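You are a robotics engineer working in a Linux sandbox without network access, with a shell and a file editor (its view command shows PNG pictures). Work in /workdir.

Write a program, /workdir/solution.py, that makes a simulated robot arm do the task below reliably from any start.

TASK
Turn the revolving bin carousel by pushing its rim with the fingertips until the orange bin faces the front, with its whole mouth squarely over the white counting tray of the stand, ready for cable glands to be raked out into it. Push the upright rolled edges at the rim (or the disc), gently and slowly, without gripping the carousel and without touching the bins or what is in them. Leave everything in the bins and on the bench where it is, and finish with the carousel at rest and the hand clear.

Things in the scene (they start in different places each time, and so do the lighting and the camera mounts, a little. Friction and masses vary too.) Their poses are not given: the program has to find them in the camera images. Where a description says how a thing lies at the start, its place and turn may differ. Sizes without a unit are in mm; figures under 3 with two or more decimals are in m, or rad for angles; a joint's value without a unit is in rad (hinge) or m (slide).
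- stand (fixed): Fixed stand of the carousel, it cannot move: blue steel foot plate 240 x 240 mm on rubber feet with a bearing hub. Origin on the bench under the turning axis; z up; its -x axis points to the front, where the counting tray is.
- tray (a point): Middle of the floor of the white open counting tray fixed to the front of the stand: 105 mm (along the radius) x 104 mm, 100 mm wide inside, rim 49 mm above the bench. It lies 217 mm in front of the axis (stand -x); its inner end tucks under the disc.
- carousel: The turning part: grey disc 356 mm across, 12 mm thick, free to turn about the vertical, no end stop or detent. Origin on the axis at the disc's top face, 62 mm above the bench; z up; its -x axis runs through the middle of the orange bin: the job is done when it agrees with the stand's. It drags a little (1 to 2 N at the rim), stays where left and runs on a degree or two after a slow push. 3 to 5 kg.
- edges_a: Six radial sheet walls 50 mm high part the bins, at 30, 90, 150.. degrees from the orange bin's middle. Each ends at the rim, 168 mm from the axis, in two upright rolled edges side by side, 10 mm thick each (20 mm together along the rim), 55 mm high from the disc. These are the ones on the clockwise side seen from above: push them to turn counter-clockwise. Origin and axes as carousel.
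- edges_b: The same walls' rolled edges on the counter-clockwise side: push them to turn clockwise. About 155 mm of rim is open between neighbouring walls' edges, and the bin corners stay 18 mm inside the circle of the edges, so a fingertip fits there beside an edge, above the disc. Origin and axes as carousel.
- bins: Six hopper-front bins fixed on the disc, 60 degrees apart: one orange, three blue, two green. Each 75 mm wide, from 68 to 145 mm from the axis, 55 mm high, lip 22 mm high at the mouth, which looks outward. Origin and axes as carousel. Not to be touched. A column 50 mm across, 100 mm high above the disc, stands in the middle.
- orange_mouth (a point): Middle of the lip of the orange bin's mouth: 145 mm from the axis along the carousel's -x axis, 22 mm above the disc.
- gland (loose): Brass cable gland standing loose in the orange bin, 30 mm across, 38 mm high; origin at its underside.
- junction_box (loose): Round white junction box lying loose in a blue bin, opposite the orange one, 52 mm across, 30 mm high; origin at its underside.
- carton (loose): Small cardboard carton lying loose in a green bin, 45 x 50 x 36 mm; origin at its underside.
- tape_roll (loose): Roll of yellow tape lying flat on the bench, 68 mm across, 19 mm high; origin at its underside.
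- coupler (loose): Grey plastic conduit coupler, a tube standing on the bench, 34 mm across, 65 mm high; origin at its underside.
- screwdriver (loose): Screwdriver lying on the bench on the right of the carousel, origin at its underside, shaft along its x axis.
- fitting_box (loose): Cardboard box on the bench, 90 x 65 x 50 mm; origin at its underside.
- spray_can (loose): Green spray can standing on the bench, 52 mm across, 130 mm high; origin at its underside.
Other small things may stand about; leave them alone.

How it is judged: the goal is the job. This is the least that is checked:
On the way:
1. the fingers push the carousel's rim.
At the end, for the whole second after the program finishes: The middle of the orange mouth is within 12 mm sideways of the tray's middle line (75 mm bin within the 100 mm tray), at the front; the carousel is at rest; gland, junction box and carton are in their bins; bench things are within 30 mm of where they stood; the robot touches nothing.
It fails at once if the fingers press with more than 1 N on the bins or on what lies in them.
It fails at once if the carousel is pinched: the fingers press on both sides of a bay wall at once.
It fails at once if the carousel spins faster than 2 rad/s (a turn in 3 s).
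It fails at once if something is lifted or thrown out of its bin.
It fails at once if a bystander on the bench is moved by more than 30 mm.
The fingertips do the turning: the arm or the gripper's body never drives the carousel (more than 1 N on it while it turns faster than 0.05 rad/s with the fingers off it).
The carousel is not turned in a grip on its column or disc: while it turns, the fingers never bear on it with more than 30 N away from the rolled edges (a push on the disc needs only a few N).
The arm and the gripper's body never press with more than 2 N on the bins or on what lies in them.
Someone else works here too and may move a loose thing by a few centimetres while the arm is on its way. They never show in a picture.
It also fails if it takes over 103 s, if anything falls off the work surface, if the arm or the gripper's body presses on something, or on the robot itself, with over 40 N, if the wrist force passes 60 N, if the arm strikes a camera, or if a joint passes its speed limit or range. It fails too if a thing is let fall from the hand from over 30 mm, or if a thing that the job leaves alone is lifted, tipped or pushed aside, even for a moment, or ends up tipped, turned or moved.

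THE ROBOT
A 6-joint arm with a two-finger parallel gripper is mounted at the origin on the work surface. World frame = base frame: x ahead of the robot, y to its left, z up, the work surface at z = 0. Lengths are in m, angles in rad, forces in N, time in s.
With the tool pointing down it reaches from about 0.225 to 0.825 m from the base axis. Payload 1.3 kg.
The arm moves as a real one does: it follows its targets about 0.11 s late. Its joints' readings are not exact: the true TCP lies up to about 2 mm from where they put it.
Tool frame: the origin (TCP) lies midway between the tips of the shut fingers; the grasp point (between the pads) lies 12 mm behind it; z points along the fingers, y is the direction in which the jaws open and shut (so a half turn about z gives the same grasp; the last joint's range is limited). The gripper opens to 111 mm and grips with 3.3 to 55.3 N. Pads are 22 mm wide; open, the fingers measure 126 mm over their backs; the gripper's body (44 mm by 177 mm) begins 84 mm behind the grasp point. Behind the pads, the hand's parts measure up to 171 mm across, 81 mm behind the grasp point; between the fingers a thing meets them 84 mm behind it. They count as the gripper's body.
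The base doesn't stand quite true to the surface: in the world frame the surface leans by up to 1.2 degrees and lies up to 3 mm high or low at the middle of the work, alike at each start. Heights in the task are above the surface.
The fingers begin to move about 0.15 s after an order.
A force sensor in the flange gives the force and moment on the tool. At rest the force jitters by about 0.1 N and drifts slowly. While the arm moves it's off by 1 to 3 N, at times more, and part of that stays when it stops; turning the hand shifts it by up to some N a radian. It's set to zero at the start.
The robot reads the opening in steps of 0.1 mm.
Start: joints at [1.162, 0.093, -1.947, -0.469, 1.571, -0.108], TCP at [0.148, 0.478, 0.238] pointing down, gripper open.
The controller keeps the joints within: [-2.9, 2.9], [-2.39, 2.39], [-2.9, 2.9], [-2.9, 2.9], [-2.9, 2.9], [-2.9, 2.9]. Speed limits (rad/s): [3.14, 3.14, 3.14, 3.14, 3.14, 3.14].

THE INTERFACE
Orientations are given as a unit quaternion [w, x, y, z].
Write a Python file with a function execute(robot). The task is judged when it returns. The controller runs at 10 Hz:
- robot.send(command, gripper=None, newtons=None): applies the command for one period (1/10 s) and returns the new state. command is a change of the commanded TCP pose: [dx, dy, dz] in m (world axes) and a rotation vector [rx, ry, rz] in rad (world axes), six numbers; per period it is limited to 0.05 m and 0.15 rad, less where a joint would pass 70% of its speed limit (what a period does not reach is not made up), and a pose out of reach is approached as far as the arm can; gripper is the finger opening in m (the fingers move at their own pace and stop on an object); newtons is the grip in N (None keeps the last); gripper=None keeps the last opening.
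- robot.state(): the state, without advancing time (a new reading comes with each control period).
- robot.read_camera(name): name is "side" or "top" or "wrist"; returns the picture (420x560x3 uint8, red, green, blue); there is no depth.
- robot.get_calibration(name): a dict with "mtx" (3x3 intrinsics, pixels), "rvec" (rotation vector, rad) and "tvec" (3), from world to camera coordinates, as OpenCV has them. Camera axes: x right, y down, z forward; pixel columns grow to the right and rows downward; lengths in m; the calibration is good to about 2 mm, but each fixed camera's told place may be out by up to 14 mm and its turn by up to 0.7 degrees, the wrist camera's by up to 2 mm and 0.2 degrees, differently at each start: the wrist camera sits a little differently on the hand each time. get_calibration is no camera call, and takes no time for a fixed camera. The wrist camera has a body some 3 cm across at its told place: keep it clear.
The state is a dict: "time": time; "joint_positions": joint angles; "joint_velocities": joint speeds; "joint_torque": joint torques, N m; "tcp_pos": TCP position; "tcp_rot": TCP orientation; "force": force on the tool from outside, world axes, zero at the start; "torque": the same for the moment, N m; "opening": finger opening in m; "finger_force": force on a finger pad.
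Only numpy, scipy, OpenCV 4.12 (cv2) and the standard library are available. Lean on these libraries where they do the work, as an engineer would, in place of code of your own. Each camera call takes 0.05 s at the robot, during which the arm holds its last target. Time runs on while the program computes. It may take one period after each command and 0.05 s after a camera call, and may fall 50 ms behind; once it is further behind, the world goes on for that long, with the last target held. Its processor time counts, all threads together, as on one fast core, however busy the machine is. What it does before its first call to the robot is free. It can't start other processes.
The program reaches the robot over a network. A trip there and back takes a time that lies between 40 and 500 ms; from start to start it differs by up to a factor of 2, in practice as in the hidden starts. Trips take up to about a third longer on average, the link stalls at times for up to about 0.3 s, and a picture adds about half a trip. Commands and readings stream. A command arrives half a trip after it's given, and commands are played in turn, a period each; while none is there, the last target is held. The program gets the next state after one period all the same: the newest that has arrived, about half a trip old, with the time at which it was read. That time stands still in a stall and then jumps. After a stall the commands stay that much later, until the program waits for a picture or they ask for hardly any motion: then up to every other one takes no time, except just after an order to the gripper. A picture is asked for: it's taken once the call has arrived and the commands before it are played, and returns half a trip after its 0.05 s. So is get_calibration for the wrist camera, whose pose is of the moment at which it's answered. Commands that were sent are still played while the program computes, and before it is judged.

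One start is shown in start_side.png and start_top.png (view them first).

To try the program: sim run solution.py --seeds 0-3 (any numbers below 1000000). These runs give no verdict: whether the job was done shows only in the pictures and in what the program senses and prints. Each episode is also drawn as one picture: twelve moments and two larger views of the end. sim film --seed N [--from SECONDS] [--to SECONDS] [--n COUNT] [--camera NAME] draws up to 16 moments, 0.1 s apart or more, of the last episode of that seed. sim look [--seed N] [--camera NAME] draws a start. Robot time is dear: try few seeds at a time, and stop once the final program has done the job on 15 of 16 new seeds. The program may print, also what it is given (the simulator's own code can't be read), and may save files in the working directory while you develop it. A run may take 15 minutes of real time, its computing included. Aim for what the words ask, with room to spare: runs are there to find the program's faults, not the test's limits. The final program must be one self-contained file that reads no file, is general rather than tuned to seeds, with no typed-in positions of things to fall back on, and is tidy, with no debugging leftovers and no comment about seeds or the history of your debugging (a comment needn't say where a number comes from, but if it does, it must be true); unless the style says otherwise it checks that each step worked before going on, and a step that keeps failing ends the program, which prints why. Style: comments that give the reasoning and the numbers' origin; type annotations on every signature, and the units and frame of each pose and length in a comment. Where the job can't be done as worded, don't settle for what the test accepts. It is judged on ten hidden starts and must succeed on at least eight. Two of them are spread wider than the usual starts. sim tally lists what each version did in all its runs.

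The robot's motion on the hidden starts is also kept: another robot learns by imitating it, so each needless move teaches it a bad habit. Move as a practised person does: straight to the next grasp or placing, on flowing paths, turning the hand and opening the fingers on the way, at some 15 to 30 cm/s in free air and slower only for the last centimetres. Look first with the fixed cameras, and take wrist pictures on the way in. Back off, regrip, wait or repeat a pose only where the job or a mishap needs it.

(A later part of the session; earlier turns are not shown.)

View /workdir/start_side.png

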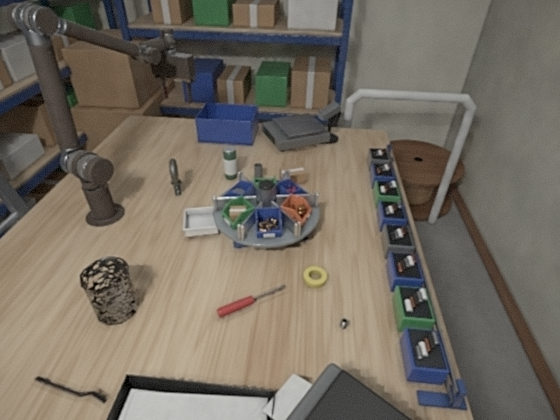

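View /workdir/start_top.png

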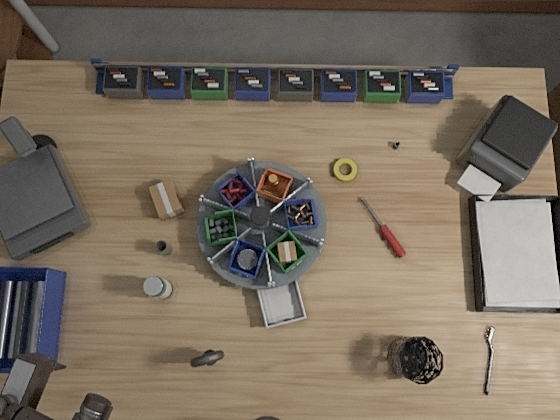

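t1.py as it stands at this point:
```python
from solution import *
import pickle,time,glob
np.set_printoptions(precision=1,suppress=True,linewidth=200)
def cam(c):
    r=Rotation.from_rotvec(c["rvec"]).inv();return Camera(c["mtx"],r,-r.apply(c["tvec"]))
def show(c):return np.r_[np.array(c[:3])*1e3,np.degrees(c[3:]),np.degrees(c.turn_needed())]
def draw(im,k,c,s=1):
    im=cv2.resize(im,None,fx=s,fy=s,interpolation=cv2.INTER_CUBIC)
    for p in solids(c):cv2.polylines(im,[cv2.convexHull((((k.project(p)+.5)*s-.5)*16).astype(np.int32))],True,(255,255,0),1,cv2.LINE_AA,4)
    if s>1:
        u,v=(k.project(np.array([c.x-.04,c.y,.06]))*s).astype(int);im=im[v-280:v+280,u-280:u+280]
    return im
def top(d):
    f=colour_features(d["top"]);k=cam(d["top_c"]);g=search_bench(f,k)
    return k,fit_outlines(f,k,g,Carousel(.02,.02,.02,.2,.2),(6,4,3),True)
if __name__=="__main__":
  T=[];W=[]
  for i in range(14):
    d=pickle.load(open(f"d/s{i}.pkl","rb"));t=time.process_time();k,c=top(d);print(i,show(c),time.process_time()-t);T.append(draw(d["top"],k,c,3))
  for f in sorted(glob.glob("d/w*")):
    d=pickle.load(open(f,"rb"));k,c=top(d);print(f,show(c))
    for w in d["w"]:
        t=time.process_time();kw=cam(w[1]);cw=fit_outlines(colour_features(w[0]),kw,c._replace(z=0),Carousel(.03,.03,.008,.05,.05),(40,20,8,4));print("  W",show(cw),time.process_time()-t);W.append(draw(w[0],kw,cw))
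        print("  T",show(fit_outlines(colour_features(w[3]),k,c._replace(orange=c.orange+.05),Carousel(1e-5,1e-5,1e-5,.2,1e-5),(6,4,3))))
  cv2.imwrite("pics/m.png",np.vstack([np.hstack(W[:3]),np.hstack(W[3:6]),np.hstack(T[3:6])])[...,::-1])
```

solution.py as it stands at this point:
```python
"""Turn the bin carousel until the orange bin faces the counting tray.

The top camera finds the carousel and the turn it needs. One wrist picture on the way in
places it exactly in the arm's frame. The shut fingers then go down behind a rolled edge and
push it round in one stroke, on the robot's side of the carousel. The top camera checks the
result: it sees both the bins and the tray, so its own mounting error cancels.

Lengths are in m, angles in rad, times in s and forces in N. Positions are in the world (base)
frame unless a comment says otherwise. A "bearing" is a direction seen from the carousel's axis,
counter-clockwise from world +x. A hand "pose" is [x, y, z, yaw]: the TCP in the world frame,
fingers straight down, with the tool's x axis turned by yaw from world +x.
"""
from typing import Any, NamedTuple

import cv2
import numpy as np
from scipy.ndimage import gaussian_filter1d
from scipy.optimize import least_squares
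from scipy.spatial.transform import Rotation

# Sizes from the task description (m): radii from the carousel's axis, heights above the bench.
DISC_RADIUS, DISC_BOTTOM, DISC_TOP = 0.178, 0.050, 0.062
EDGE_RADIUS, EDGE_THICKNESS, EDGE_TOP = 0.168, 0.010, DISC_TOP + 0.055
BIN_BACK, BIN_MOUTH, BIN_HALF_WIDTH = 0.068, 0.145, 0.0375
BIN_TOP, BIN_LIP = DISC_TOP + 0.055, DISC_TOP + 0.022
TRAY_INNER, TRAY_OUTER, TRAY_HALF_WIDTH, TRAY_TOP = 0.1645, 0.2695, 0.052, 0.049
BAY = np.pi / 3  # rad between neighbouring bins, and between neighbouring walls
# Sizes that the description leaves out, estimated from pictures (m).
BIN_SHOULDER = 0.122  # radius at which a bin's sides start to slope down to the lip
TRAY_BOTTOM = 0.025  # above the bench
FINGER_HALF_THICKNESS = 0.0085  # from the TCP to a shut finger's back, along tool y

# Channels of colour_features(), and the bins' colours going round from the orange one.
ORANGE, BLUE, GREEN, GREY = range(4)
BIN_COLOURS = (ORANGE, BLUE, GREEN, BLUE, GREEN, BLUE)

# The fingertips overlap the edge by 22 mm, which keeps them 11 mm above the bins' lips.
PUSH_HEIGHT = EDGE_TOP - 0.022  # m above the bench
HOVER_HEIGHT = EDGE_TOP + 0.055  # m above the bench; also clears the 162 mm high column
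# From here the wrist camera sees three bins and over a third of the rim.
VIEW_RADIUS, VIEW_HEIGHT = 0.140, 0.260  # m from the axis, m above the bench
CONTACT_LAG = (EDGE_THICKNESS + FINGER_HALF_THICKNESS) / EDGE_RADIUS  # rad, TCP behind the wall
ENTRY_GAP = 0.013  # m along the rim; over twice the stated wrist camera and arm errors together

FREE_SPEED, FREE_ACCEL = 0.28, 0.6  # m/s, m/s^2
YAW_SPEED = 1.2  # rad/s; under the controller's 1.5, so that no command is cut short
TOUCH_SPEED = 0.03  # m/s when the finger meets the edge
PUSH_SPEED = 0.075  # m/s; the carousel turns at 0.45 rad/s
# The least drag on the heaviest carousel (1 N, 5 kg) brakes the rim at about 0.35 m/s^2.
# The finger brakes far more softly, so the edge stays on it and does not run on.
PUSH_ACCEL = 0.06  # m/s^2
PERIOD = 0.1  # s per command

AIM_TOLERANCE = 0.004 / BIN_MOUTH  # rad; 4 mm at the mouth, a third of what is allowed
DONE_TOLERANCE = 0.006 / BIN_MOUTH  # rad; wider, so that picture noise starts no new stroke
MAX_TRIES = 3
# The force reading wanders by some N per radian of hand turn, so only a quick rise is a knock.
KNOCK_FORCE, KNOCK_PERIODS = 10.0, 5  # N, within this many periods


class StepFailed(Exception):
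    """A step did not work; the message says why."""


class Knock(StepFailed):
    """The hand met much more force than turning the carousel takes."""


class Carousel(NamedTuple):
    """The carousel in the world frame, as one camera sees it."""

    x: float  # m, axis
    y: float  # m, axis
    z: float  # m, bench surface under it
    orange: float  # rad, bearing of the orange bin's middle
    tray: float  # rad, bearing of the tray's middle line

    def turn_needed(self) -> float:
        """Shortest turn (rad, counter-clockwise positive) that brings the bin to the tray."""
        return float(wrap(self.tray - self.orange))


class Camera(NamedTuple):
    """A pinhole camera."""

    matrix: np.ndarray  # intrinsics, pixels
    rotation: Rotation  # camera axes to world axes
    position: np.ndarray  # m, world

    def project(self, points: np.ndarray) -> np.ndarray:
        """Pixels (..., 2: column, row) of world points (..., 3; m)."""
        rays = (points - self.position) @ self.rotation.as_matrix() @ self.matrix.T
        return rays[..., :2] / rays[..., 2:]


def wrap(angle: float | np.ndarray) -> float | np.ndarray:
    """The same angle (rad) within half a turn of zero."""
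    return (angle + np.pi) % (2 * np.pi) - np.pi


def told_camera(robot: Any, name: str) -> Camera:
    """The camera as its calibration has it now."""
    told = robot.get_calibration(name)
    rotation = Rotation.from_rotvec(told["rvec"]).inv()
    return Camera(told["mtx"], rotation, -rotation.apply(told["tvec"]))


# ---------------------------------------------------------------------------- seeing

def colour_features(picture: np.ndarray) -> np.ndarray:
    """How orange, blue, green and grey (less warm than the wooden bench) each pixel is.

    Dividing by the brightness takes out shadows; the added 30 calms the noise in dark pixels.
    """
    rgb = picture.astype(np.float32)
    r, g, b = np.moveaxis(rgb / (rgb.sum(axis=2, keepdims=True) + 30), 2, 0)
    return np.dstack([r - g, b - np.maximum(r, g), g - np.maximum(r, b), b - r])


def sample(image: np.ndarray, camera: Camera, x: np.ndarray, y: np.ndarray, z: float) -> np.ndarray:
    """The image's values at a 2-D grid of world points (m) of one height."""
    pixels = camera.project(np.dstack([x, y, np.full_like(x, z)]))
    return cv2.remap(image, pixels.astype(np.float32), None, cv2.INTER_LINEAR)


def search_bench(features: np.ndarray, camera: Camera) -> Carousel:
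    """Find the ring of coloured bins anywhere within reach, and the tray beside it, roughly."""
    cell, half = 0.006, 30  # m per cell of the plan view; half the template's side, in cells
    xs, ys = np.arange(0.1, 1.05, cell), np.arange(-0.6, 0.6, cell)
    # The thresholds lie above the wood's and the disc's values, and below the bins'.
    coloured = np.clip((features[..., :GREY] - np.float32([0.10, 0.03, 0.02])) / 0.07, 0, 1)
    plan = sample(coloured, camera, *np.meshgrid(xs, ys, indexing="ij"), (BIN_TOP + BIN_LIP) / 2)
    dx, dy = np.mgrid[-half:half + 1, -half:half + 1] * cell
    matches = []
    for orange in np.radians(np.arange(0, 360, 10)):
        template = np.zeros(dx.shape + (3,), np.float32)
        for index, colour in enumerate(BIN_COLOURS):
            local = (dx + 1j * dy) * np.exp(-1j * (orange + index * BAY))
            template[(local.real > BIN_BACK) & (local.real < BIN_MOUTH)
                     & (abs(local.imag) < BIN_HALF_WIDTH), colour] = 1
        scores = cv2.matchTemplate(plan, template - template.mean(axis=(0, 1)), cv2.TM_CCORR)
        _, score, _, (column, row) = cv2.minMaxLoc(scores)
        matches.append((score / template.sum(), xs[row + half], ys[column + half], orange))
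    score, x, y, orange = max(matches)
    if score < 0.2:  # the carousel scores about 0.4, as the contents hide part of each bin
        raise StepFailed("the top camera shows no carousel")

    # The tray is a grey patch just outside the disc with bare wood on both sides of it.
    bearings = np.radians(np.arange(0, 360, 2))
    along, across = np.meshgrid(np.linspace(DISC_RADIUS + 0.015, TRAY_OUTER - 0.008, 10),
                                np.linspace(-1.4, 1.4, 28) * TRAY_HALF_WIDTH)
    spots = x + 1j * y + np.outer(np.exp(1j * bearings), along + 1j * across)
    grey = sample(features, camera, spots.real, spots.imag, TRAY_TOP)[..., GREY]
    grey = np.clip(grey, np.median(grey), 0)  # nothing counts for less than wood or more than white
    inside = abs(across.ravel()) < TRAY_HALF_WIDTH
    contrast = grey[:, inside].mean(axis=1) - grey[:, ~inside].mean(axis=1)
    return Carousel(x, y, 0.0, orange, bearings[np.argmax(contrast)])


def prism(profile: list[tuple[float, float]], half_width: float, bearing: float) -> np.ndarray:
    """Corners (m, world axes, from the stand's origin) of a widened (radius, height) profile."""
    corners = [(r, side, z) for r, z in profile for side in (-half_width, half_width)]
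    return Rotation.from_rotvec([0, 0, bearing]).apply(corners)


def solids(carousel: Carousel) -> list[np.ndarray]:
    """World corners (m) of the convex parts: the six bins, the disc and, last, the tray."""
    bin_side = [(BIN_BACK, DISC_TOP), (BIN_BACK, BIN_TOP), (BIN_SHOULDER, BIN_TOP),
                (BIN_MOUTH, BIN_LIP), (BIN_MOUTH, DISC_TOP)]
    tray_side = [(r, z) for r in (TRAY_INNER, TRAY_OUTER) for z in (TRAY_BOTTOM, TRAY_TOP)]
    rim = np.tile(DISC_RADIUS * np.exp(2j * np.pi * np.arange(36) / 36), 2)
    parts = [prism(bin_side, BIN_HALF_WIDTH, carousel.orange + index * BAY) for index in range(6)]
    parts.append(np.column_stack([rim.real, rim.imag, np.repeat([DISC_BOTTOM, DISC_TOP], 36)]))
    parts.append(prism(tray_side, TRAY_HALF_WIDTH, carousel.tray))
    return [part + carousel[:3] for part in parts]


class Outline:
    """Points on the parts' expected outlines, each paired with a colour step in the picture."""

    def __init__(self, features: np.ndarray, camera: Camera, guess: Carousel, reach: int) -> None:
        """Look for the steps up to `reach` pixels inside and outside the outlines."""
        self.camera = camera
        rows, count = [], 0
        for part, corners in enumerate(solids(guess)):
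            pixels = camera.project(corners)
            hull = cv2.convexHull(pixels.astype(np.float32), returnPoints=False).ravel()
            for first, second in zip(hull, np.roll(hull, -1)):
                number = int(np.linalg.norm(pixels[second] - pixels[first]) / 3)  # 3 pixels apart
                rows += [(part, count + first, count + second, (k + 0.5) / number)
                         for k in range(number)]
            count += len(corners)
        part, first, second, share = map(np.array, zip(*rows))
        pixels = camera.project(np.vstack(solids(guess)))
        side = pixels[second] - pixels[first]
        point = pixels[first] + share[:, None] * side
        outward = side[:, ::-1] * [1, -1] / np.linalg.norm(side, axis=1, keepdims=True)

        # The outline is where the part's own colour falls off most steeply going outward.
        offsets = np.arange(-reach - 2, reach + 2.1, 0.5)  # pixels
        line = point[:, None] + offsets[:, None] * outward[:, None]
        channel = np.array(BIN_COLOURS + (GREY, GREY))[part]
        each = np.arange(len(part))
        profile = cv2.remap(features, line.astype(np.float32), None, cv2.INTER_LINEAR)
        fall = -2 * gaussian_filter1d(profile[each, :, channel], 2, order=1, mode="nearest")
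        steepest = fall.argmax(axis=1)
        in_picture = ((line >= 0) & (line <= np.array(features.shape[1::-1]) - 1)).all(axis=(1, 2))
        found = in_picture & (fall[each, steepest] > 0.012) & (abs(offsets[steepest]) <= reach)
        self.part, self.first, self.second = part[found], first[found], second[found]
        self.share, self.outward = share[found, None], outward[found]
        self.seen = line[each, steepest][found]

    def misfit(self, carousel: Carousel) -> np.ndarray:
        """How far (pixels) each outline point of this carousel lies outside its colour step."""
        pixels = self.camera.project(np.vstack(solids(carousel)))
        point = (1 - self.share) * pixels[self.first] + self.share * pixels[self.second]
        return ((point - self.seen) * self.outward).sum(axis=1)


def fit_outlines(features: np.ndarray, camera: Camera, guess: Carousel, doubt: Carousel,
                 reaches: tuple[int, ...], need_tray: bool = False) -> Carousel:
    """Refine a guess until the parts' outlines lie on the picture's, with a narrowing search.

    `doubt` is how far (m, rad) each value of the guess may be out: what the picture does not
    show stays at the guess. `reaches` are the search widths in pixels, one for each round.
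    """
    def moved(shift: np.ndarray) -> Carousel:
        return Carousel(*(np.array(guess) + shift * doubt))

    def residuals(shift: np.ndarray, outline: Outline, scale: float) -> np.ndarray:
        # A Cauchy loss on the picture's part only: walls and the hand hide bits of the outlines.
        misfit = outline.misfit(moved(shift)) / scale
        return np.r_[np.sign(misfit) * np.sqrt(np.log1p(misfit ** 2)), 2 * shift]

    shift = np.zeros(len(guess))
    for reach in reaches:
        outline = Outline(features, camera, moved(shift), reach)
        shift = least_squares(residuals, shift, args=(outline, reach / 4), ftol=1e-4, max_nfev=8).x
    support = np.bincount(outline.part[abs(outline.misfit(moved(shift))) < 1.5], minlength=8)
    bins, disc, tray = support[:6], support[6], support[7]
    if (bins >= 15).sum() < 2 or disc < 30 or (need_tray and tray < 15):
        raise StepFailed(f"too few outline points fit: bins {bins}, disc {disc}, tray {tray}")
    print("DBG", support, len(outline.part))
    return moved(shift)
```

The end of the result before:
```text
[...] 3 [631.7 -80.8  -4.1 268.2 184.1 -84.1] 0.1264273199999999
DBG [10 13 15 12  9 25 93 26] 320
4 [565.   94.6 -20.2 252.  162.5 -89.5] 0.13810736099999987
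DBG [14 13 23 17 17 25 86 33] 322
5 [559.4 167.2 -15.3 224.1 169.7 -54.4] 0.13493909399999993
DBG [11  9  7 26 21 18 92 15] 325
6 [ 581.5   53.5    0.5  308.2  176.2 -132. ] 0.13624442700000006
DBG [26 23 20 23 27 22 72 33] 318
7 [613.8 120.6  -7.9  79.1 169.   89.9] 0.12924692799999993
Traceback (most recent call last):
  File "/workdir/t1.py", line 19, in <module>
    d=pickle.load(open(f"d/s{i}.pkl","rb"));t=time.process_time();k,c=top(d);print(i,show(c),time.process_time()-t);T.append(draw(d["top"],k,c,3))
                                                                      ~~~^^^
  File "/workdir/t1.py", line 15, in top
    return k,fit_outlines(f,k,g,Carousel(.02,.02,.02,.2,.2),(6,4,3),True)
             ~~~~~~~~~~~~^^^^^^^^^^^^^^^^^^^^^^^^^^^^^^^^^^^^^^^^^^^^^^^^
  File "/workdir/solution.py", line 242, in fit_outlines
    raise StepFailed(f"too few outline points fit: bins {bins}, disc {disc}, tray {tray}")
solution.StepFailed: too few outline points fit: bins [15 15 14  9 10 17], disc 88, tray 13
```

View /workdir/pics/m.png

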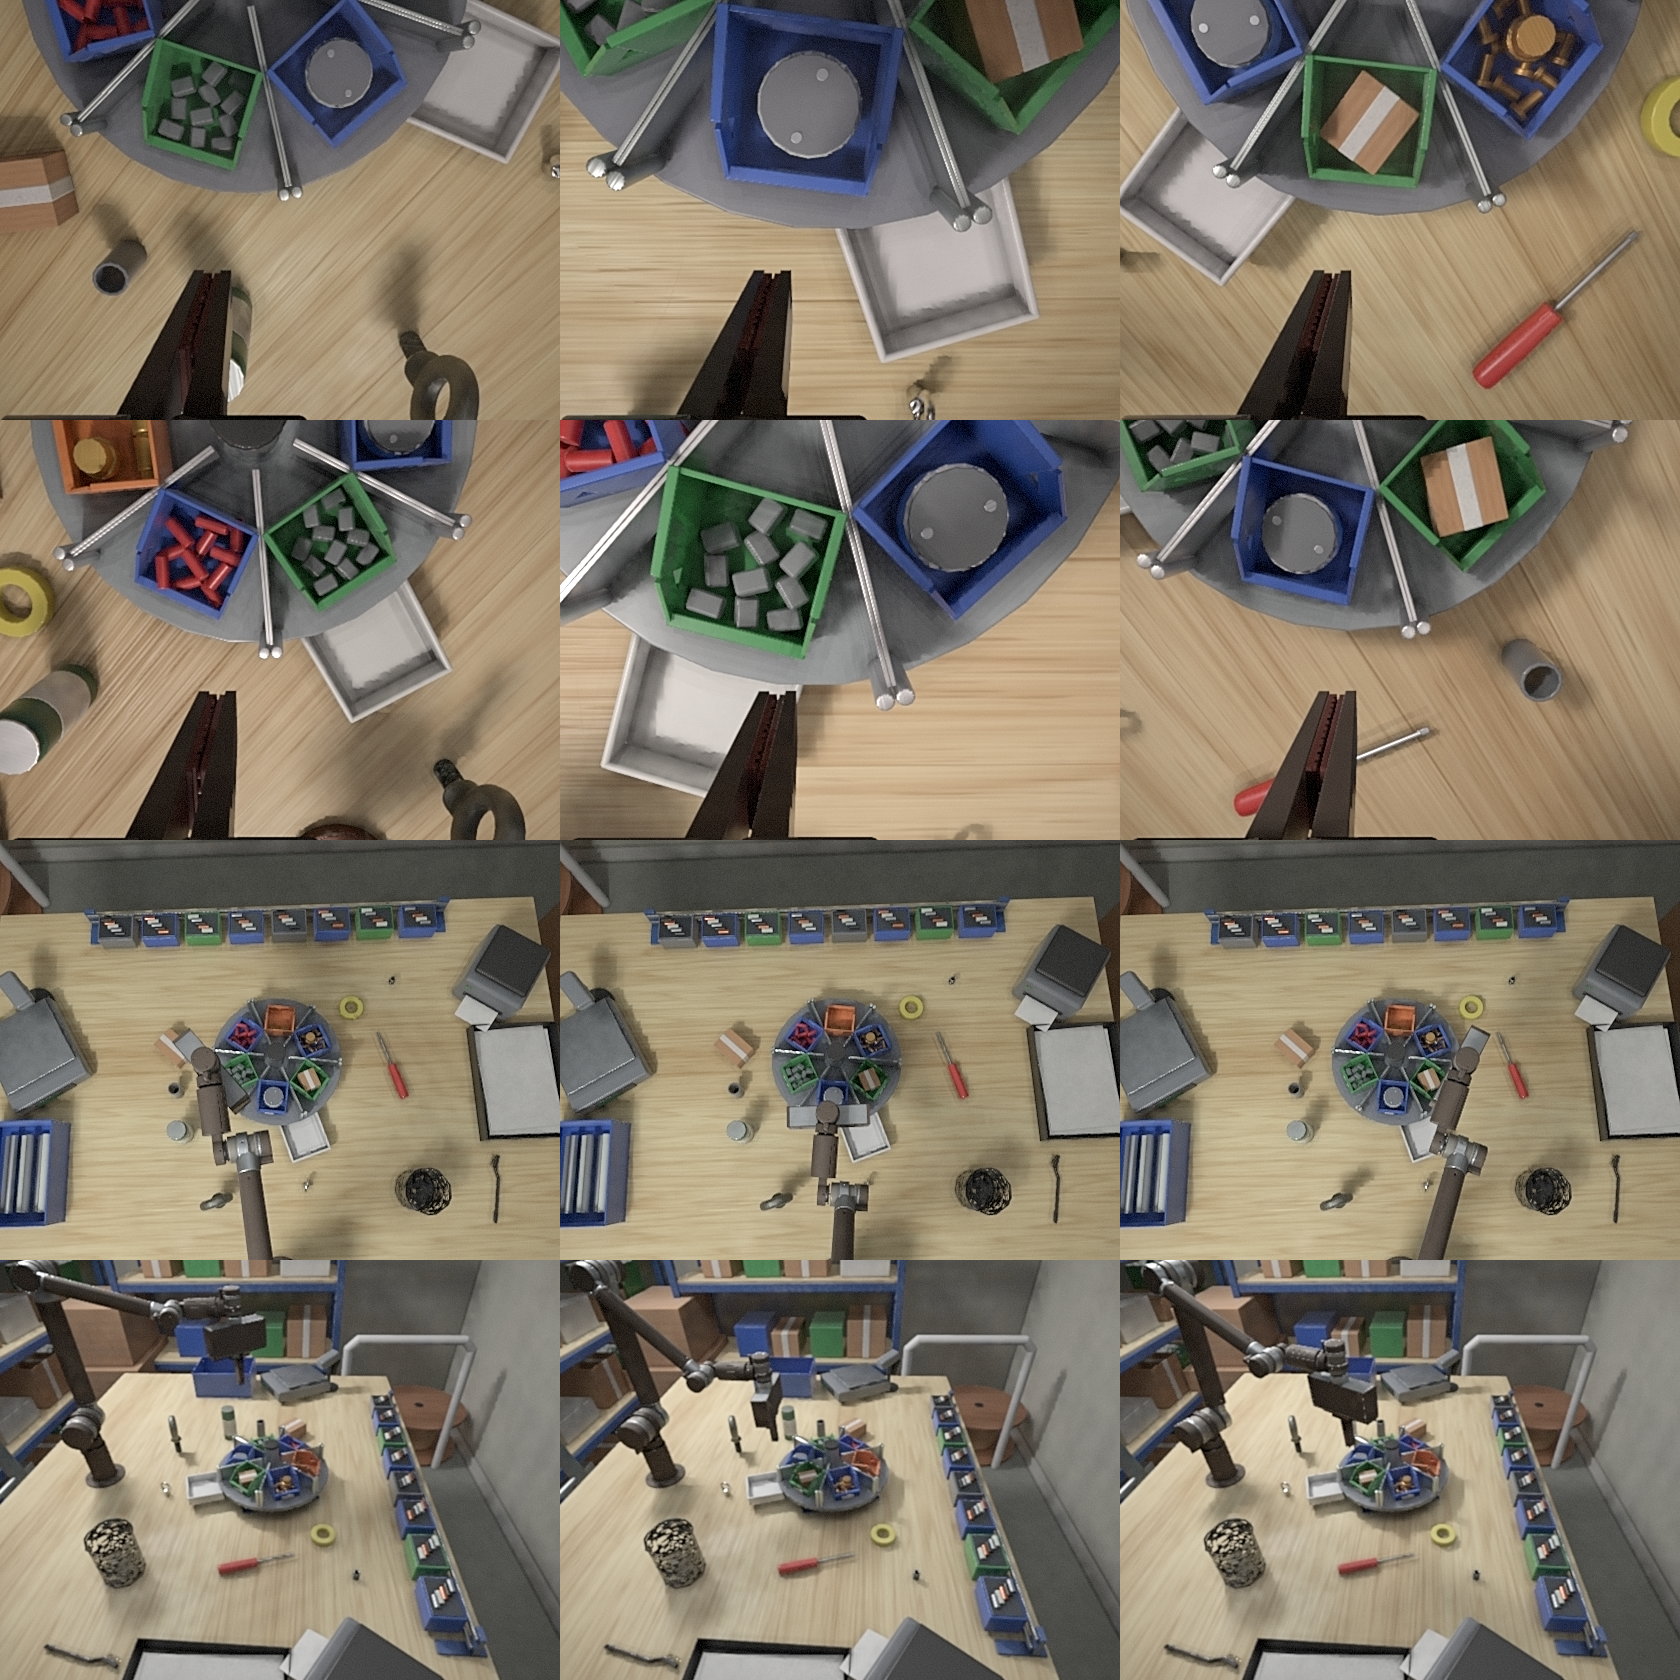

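```bash
cd /workdir; sed -i 's/if (bins >= 15).sum() < 2 or disc < 30 or (need_tray and tray < 15)/if (bins >= 5).sum() < 2 or disc < 30 or (need_tray and tray < 5)/' solution.py; python3 - <<'E'
s=open("t1.py").read()
s=s.replace("    im=cv2.resize(im,","    o=Outline(colour_features(im),k,c,4);m=o.misfit(c);print('     med',np.array([np.median(m[o.part==i]) if (o.part==i).any() else 9 for i in range(8)]))\n    im=cv2.resize(im,")
s=s.replace("    if s>1:","    for p in o.seen:cv2.circle(im,tuple(np.round((p+.5)*s-.5).astype(int).tolist()),1,(255,0,255),-1)\n    if s>1:")
open("t1.py","w").write(s)
E
python3 t1.py
```

View /workdir/pics/m.png

```text
DBG [16 18 13 11 15 17 85 23] 309
0 [596.6  22.8  -3.2  43.  160.1 117.1] 0.14635104499999985
     med [ 0.5 -0.5  0.5  2.   1.  -0.5  0.  -1.5]
DBG [20 14 15  6 13  6 91 15] 304
1 [ 566.7    8.7  -18.1  351.   197.  -154. ] 0.14292737499999997
     med [ 0.  -2.  -1.5  2.5  1.  -0.5  0.  -1.5]
DBG [11 19 12 18 20 24 89 26] 315
2 [574.4   8.6   2.7 219.7 163.9 -55.8] 0.13263272700000006
     med [ 0.5 -1.   0.   0.5  0.  -0.5  0.  -1. ]
DBG [14 17 16 23 20 25 83 25] 300
3 [631.7 -80.8  -4.1 268.2 184.1 -84.1] 0.13084047300000012
     med [ 1.5  0.  -0.   1.   0.5 -1.   0.  -1. ]
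DBG [10 13 15 12  9 25 93 26] 320
4 [565.   94.6 -20.2 252.  162.5 -89.5] 0.14442090900000015
     med [ 1.5 -1.5  0.2  1.5 -0.5  0.   0.  -1. ]
DBG [14 13 23 17 17 25 86 33] 322
5 [559.4 167.2 -15.3 224.1 169.7 -54.4] 0.15428599600000004
     med [ 0.  -2.  -1.   0.5  0.  -0.5  0.5 -1. ]
DBG [11  9  7 26 21 18 92 15] 325
6 [ 581.5   53.5    0.5  308.2  176.2 -132. ] 0.15777610499999994
     med [ 0.5 -2.  -1.5 -0.   0.  -1.5  0.5 -1.5]
DBG [26 23 20 23 27 22 72 33] 318
7 [613.8 120.6  -7.9  79.1 169.   89.9] 0.15071961499999986
     med [ 0.5  0.  -0.5  1.   0.3 -0.   0.5 -1. ]
DBG [15 15 14  9 10 17 88 13] 310
8 [ 585.4  139.1   -5.3  337.9  192.2 -145.7] 0.16096558400000038
     med [-1.  -1.   0.   1.   1.5 -1.5  0.  -2. ]
DBG [18 20 17 18 17 20 83 19] 319
9 [618.3 -11.4 -12.8 127.8 189.7  61.9] 0.15937362900000007
     med [ 0.5 -0.7 -0.7  1.   0.5 -1.   0.  -1. ]
DBG [13 24 13 11 18 12 82 16] 319
10 [614.9 -87.6 -15.6  80.7 166.1  85.4] 0.16128466400000008
     med [ 0.  -1.  -1.5  1.5 -0.5 -2.   0.2 -2. ]
DBG [12 15 18 20 15 14 92 13] 298
11 [532.4  46.5 -11.5 240.6 162.1 -78.5] 0.15698045300000008
     med [ 1.5 -0.2 -1.   1.   1.  -1.   0.  -2.5]
DBG [13 19 16 17 22 16 75 39] 317
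12 [557.2 171.6  -4.9 239.6 166.5 -73.2] 0.15651788100000008
     med [ 1.  -0.5  0.   0.5  1.  -1.   0.5 -1. ]
DBG [20 16 20 14 18 22 85 35] 329
13 [608.1  80.8   5.6 211.6 169.3 -42.2] 0.15492950699999986
     med [ 1.  -1.5 -1.   0.3  0.5 -1.3  0.5 -1. ]
DBG [20 14 15  6 13  6 91 15] 304
d/w508.pkl [ 566.7    8.7  -18.1  351.   197.  -154. ]
DBG [  0  13  47  40   0   0 106  63] 480
  W [ 577.1  -13.7   -0.8  349.9  196.2 -153.7] 0.065176825
     med [ 9.   2.  -0.5 -2.   9.   9.   0.5 -0. ]
DBG [20 13  7 14 13 11 76 16] 284
  T [ 566.7    8.7  -18.1  352.9  197.  -155.8]
DBG [ 0  0  5 58 23  0 60 95] 381
  W [ 576.4  -16.6    0.4  350.2  197.3 -152.9] 0.10411801799999987
     med [ 9.   9.  -1.  -0.5  1.5  9.   1.  -0.5]
DBG [16 12 14  8 21  7 82 11] 291
  T [ 566.7    8.7  -18.1  352.3  197.  -155.2]
DBG [ 0  0  0  1 70 86 46 37] 402
  W [ 581.6  -12.3    5.3  352.3  199.  -153.3] 0.0740336290000001
     med [9. 9. 9. 2. 0. 0. 0. 0.]
DBG [19 11 17  4 12  5 72 13] 263
  T [ 566.7    8.7  -18.1  351.2  197.  -154.2]
DBG [16 18 13 11 15 17 85 23] 309
d/w526.pkl [596.6  22.8  -3.2  43.  160.1 117.1]
DBG [ 21  30  42  22   0   0 121  32] 443
  W [591.1  24.6  -6.8  44.  160.7 116.7] 0.06575361999999974
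     med [ 0.   0.  -0.  -1.2  9.   9.   0.  -0.5]
DBG [15 18 15 10 15 15 69 15] 273
  T [596.6  22.8  -3.2  44.  160.1 116.2]
DBG [  0   8  94  41   0   0 103  46] 446
  W [588.5  19.3  -7.1  43.9 160.4 116.5] 0.08815110699999984
     med [ 9.   0.5  0.5  1.5  9.   9.  -0.5  0. ]
DBG [16 18  2 12 13 16 78 10] 263
  T [596.6  22.8  -3.2  43.2 160.1 117. ]
DBG [  0   0  44  41  26   0 144   7] 425
  W [592.3  21.5  -6.7  45.  161.3 116.4] 0.07404233199999943
     med [ 9.   9.   0.8  1.5  0.   9.   0.  -0. ]
DBG [13 19 13 14 12 17 63 25] 276
  T [596.6  22.8  -3.2  43.3 160.1 116.8]
```

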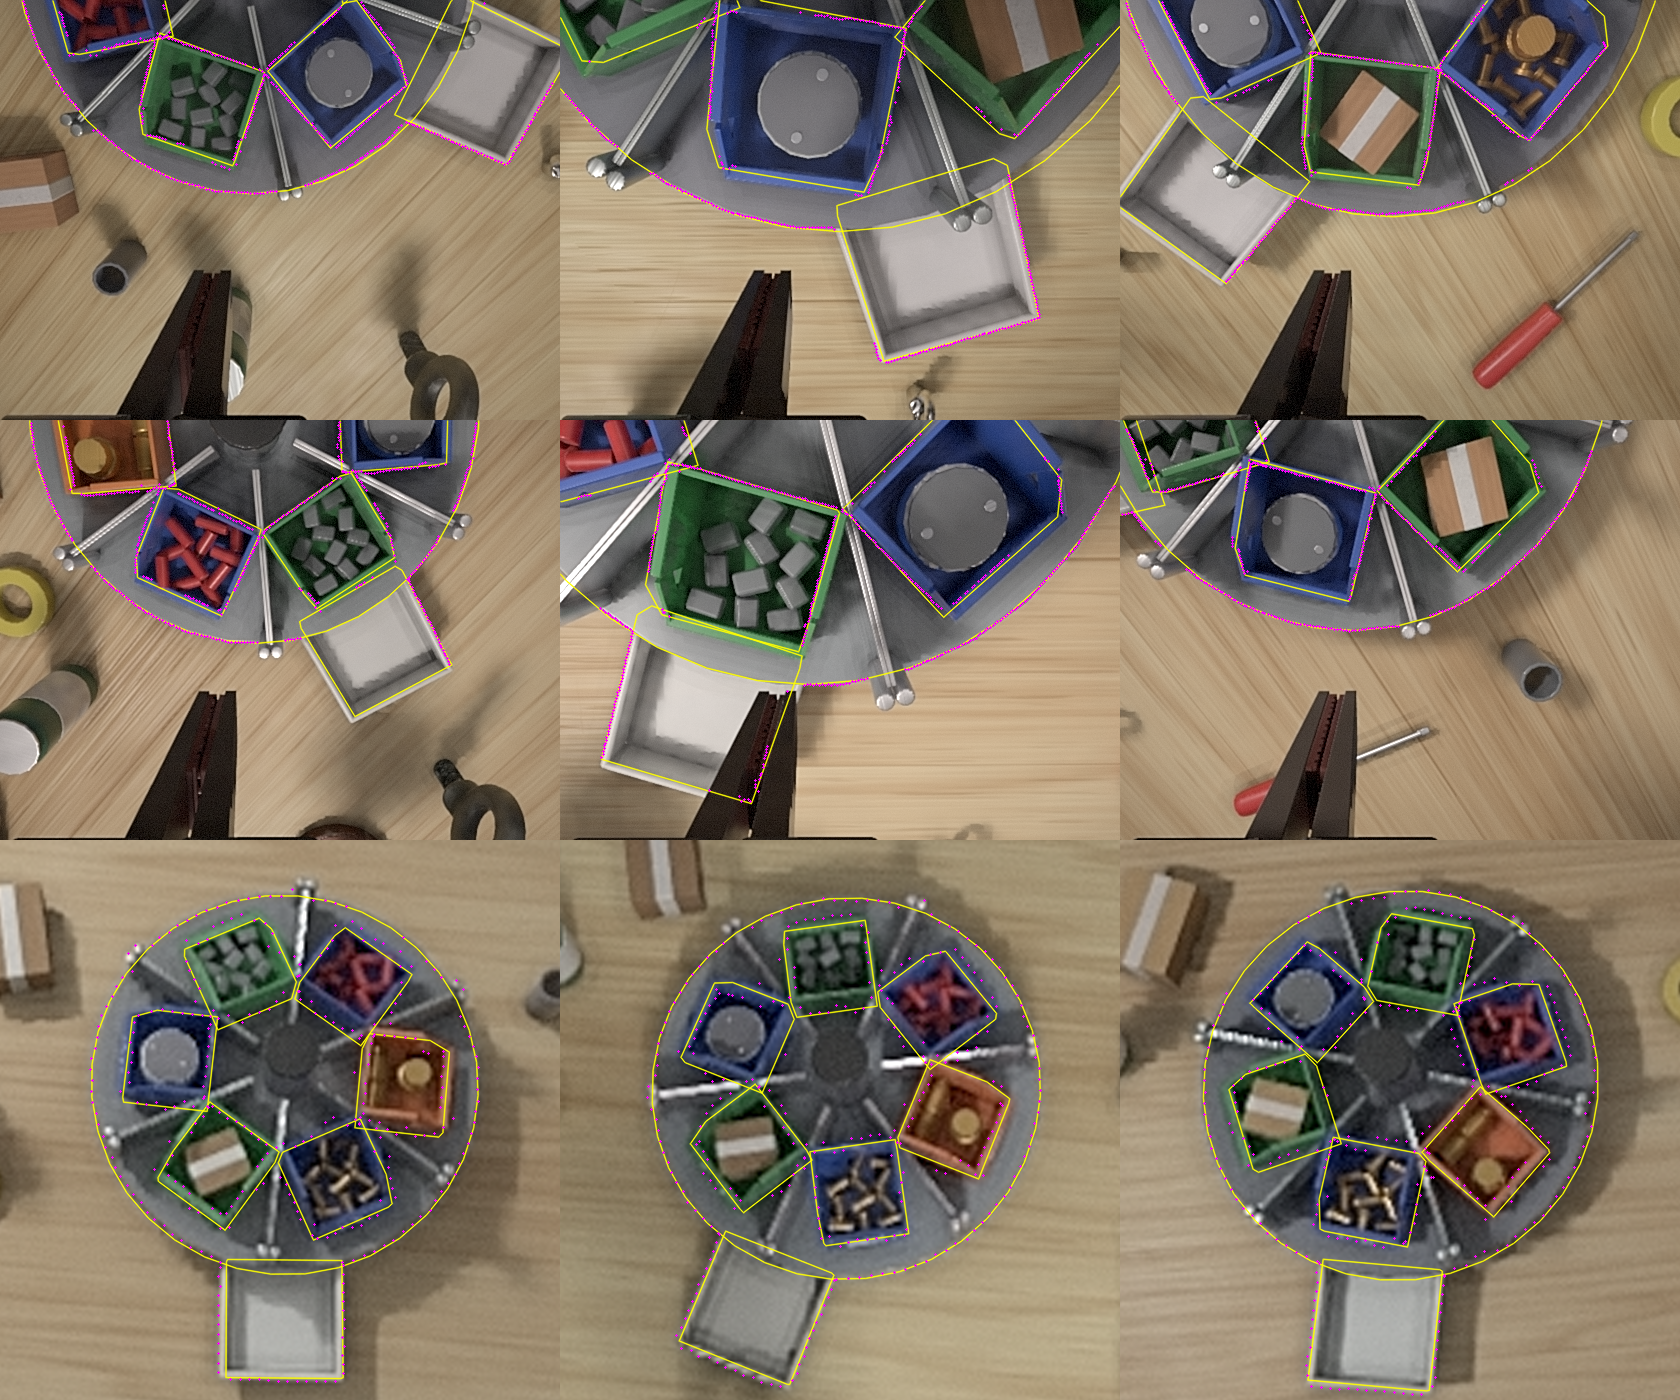

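```bash
cd /workdir; python3 - <<'E'
s=open("solution.py").read()
a=s.index("def colour_features");b=s.index("def sample")
s=s[:a]+'''def colour_features(picture: np.ndarray) -> np.ndarray:
    """How orange, blue, green, grey (less warm than the wooden bench) and bright each pixel is.

    The colours get divided by the brightness later; the 30 added to it calms dark pixels' noise.
    """
    r, g, b = np.moveaxis(picture.astype(np.float32), 2, 0)
    return np.dstack([r - g, b - np.maximum(r, g), g - np.maximum(r, b), b - r, r + g + b + 30])


'''+s[b:]
s=s.replace("ORANGE, BLUE, GREEN, GREY = range(4)","ORANGE, BLUE, GREEN, GREY, BRIGHT = range(5)")
s=s.replace("    # The thresholds lie","    hues = features[..., :BRIGHT] / features[..., BRIGHT:]  # alike in light and shadow\n    # The thresholds lie")
s=s.replace("np.clip((features[..., :GREY]","np.clip((hues[..., :GREY]").replace("sample(features, camera, spots","sample(hues, camera, spots")
s=s.replace('''        steepest = fall''','''        # The pictures' colour is more blurred than their brightness, so dividing pixel by pixel
        # would shift the step; each search line gets one brightness instead.
        fall /= profile[..., BRIGHT].mean(axis=1, keepdims=True)
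        steepest = fall''')
s=s.replace('    print("DBG", support, len(outline.part))\n','')
open("solution.py","w").write(s)
E
cat > t2.py <<'E'
from t1 import *
import solution as S
V=[]
for f in sorted(glob.glob("d/w*")):
    d=pickle.load(open(f,"rb"));k,c=top(d)
    for w in d["w"]:
        kw=cam(w[1]);F=colour_features(w[0]);V.append([F,kw,fit_outlines(F,kw,c._replace(z=0),Carousel(.03,.03,.008,.05,.05),(40,20,8,4))])
N="BIN_BACK BIN_MOUTH BIN_HALF_WIDTH BIN_SHOULDER BIN_LIP TRAY_OUTER TRAY_HALF_WIDTH TRAY_BOTTOM".split()
x0=np.r_[[getattr(S,n) for n in N],0,0,np.ravel([v[2] for v in V])];x=x0.copy()
sol=S.solids
def setp(x):
    for n,v in zip(N,x):setattr(S,n,v)
    S.solids=lambda c:[Rotation.from_rotvec([x[8],x[9],0]).apply(p-c[:3])+c[:3] for p in sol(c)]
    return [Carousel(*r) for r in x[10:].reshape(-1,5)]
for reach in (10,8,5,5):
    O=[Outline(v[0],v[1],c,reach) for v,c in zip(V,setp(x))]
    r=least_squares(lambda x:np.r_[np.concatenate([o.misfit(c) for o,c in zip(O,setp(x))]),(x-x0)*50],x,loss="cauchy",f_scale=reach/5,x_scale=.01);x=r.x
print(dict(zip(N,(x*1e3).round(1).tolist())),np.degrees(x[8:10])*10,np.median(abs(r.fun)))
for c in setp(x):print(show(c))
E
python3 t2.py
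```

```text
/workdir/solution.py:208: RuntimeWarning: invalid value encountered in divide
  fall /= profile[..., BRIGHT].mean(axis=1, keepdims=True)
Traceback (most recent call last):
  File "/workdir/t2.py", line 7, in <module>
    kw=cam(w[1]);F=colour_features(w[0]);V.append([F,kw,fit_outlines(F,kw,c._replace(z=0),Carousel(.03,.03,.008,.05,.05),(40,20,8,4))])
                                                        ~~~~~~~~~~~~^^^^^^^^^^^^^^^^^^^^^^^^^^^^^^^^^^^^^^^^^^^^^^^^^^^^^^^^^^^^^^^^^
  File "/workdir/solution.py", line 245, in fit_outlines
    raise StepFailed(f"too few outline points fit: bins {bins}, disc {disc}, tray {tray}")
solution.StepFailed: too few outline points fit: bins [46 46 98 42  0  0], disc 0, tray 56
```

```bash
cd /workdir; python3 - <<'E'
s=open("solution.py").read()
a=s.index("def colour_features");b=s.index("def sample")
s=s[:a]+'''def colour_features(picture: np.ndarray) -> np.ndarray:
    """How orange, blue, green, grey (less warm than the wooden bench) and bright each pixel is.

    The colours are divided by the brightness, which takes out shadows. The brightness is first
    blurred about as much as the cameras blur colour, and 30 is added to calm dark pixels' noise.
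    """
    r, g, b = np.moveaxis(picture.astype(np.float32), 2, 0)
    bright = cv2.GaussianBlur(r + g + b + 30, (0, 0), SIG)
    grey = np.minimum(b - r, 0.04 * bright)  # a blue bin is no greyer than the disc
    colours = np.dstack([r - g, b - np.maximum(r, g), g - np.maximum(r, b), grey])
    return np.dstack([colours / bright[..., None], bright])


'''.replace("SIG","1.5")+s[b:]
s=s.replace("    hues = features[..., :BRIGHT] / features[..., BRIGHT:]  # alike in light and shadow\n","").replace("hues","features")
a=s.index("        # The pictures' colour is more");b=s.index("        steepest =")
s=s[:a]+'''        # Dividing by the brightness drew each step towards its darker side; this undoes that.
        bright = profile[..., BRIGHT] + 1
        fall *= (bright / gaussian_filter1d(bright, 16, mode="nearest")) ** 2
'''+s[b:]
s=s.replace("    if (bins >= 5)","    DBG[:]=support,np.median(abs(outline.misfit(moved(shift))))\n    if (bins >= 5)")+"DBG=[]\n"
open("solution.py","w").write(s)
E
python3 t2.py; python3 t1.py | head -28
```

```text
0 [597.8  23.5   4.1  44.3 159.9 115.7] 0.186123253
     med [ 0.  -0.5 -0.5 -0.5  0.  -1.   0.5 -1. ]
1 [ 566.4    9.5   -6.4  352.6  197.7 -154.9] 0.14049497900000008
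     med [-0.  -0.5 -0.5  0.  -0.  -1.   0.5 -1.5]
2 [576.3   9.3  10.7 218.9 163.2 -55.7] 0.13426025100000016
     med [ 0.  -0.5 -1.   0.   0.  -1.   0.5 -1.5]
3 [633.  -79.9   4.8 268.  183.8 -84.3] 0.13926723499999993
     med [ 0.  -0.5 -0.   0.   0.  -1.   0.5 -1. ]
4 [563.5  94.1  -8.4 251.5 162.6 -88.9] 0.13046510099999997
     med [ 0.  -0.5 -1.   0.  -0.5 -0.5  0.5 -1. ]
5 [560.4 169.7  -9.8 223.7 170.6 -53.1] 0.13806100200000015
     med [ 0.  -1.  -0.5 -0.5  0.  -1.   0.5 -0.5]
6 [ 581.8   53.1    6.5  307.9  175.1 -132.7] 0.1394963549999999
     med [ 0.  -1.  -0.5 -0.5 -0.5 -1.   0.5 -1.5]
7 [615.4 120.9  -3.4  79.3 169.   89.7] 0.13227692700000016
     med [ 0.  -0.5 -0.5 -0.5  0.3 -1.   0.5 -0.5]
8 [ 584.9  138.3    4.   335.6  190.9 -144.7] 0.13181310299999982
     med [-0.2 -1.   0.  -0.5  0.  -1.   0.5 -1.5]
9 [618.1  -9.5   1.1 128.  190.7  62.8] 0.13327432900000025
     med [ 0.  -1.  -0.5  0.  -0.5 -0.5  0.5 -1. ]
10 [614.6 -86.4  -1.8  81.3 165.   83.7] 0.14367104700000022
     med [-0.  -1.  -1.   0.   0.  -0.5  0.5 -1.5]
11 [531.2  45.9   3.9 237.8 161.7 -76.1] 0.1350246450000001
     med [ 0.  -0.8 -0.5  0.  -0.5 -1.   0.5 -1.2]
12 [560.4 171.1  -2.9 238.9 166.7 -72.2] 0.13234129699999997
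     med [ 0.5 -0.7 -0.5  0.   0.5 -1.   0.5 -0.8]
13 [609.6  83.   10.6 211.4 170.3 -41.1] 0.12384734400000008
     med [ 0.  -1.  -0.5 -0.5 -0.2 -0.5  0.5 -1. ]
Traceback (most recent call last):
  File "/workdir/t2.py", line 7, in <module>
    kw=cam(w[1]);F=colour_features(w[0]);V.append([F,kw,fit_outlines(F,kw,c._replace(z=0),Carousel(.03,.03,.008,.05,.05),(40,20,8,4))])
                                                        ~~~~~~~~~~~~^^^^^^^^^^^^^^^^^^^^^^^^^^^^^^^^^^^^^^^^^^^^^^^^^^^^^^^^^^^^^^^^^
  File "/workdir/solution.py", line 249, in fit_outlines
    raise StepFailed(f"too few outline points fit: bins {bins}, disc {disc}, tray {tray}")
solution.StepFailed: too few outline points fit: bins [  0   0  21 125  57   0], disc 0, tray 54
Traceback (most recent call last):
  File "/workdir/t1.py", line 25, in <module>
    t=time.process_time();kw=cam(w[1]);cw=fit_outlines(colour_features(w[0]),kw,c._replace(z=0),Carousel(.03,.03,.008,.05,.05),(40,20,8,4));print("  W",show(cw),time.process_time()-t);W.append(draw(w[0],kw,cw))
                                          ~~~~~~~~~~~~^^^^^^^^^^^^^^^^^^^^^^^^^^^^^^^^^^^^^^^^^^^^^^^^^^^^^^^^^^^^^^^^^^^^^^^^^^^^^^^^^^^^^
  File "/workdir/solution.py", line 249, in fit_outlines
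    raise StepFailed(f"too few outline points fit: bins {bins}, disc {disc}, tray {tray}")
solution.StepFailed: too few outline points fit: bins [  0   0  21 125  57   0], disc 0, tray 54
```

```bash
cd /workdir; sed -i 's/^V=\[\]/V=[];S.BIN_MOUTH=.148;S.TRAY_OUTER=.272;S.TRAY_HALF_WIDTH=.054;S.BIN_HALF_WIDTH=.038/' t2.py; sed -i 's/disc < 30/disc < 0/' solution.py; cat >> t2.py <<'E'
import t1;t1.solids=S.solids
I=[w[0] for f in sorted(glob.glob("d/w*")) for w in pickle.load(open(f,"rb"))["w"]]
W=[draw(i,v[1],c) for i,v,c in zip(I,V,setp(x))]
cv2.imwrite("pics/m.png",np.vstack([np.hstack(W[:3]),np.hstack(W[3:6])])[...,::-1])
E
python3 t2.py
```

View /workdir/pics/m.png

```text
{'BIN_BACK': 69.2, 'BIN_MOUTH': 150.7, 'BIN_HALF_WIDTH': 38.7, 'BIN_SHOULDER': 112.9, 'BIN_LIP': 80.3, 'TRAY_OUTER': 273.5, 'TRAY_HALF_WIDTH': 54.4, 'TRAY_BOTTOM': 35.4} [0.4 7.4] 0.4854426826867595
[ 579.2  -11.4   -5.9  351.8  197.1 -154.7]
[ 575.6  -12.3   -6.5  352.9  198.1 -154.8]
[ 577.7  -10.2   -0.8  353.2  199.1 -154.1]
[591.6  25.   -6.6  44.4 159.9 115.6]
[587.7  18.3  -7.3  45.  156.5 111.5]
[592.3  24.3   0.1  45.3 161.8 116.5]
     med [ 9.   0.   0.5 -0.5  9.   9.  -0.5  0. ]
     med [ 9.  9. -0.  0.  0.  9.  0.  0.]
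     med [ 9.   9.   9.  -0.5  0.   0.5  0.   0. ]
     med [0.  0.  0.  0.5 9.  9.  0.  0. ]
     med [ 9.   0.5 -0.5  0.   9.   9.   0.5  0.5]
     med [ 9.   9.  -0.5  0.   0.   9.  -0.  -0. ]
```

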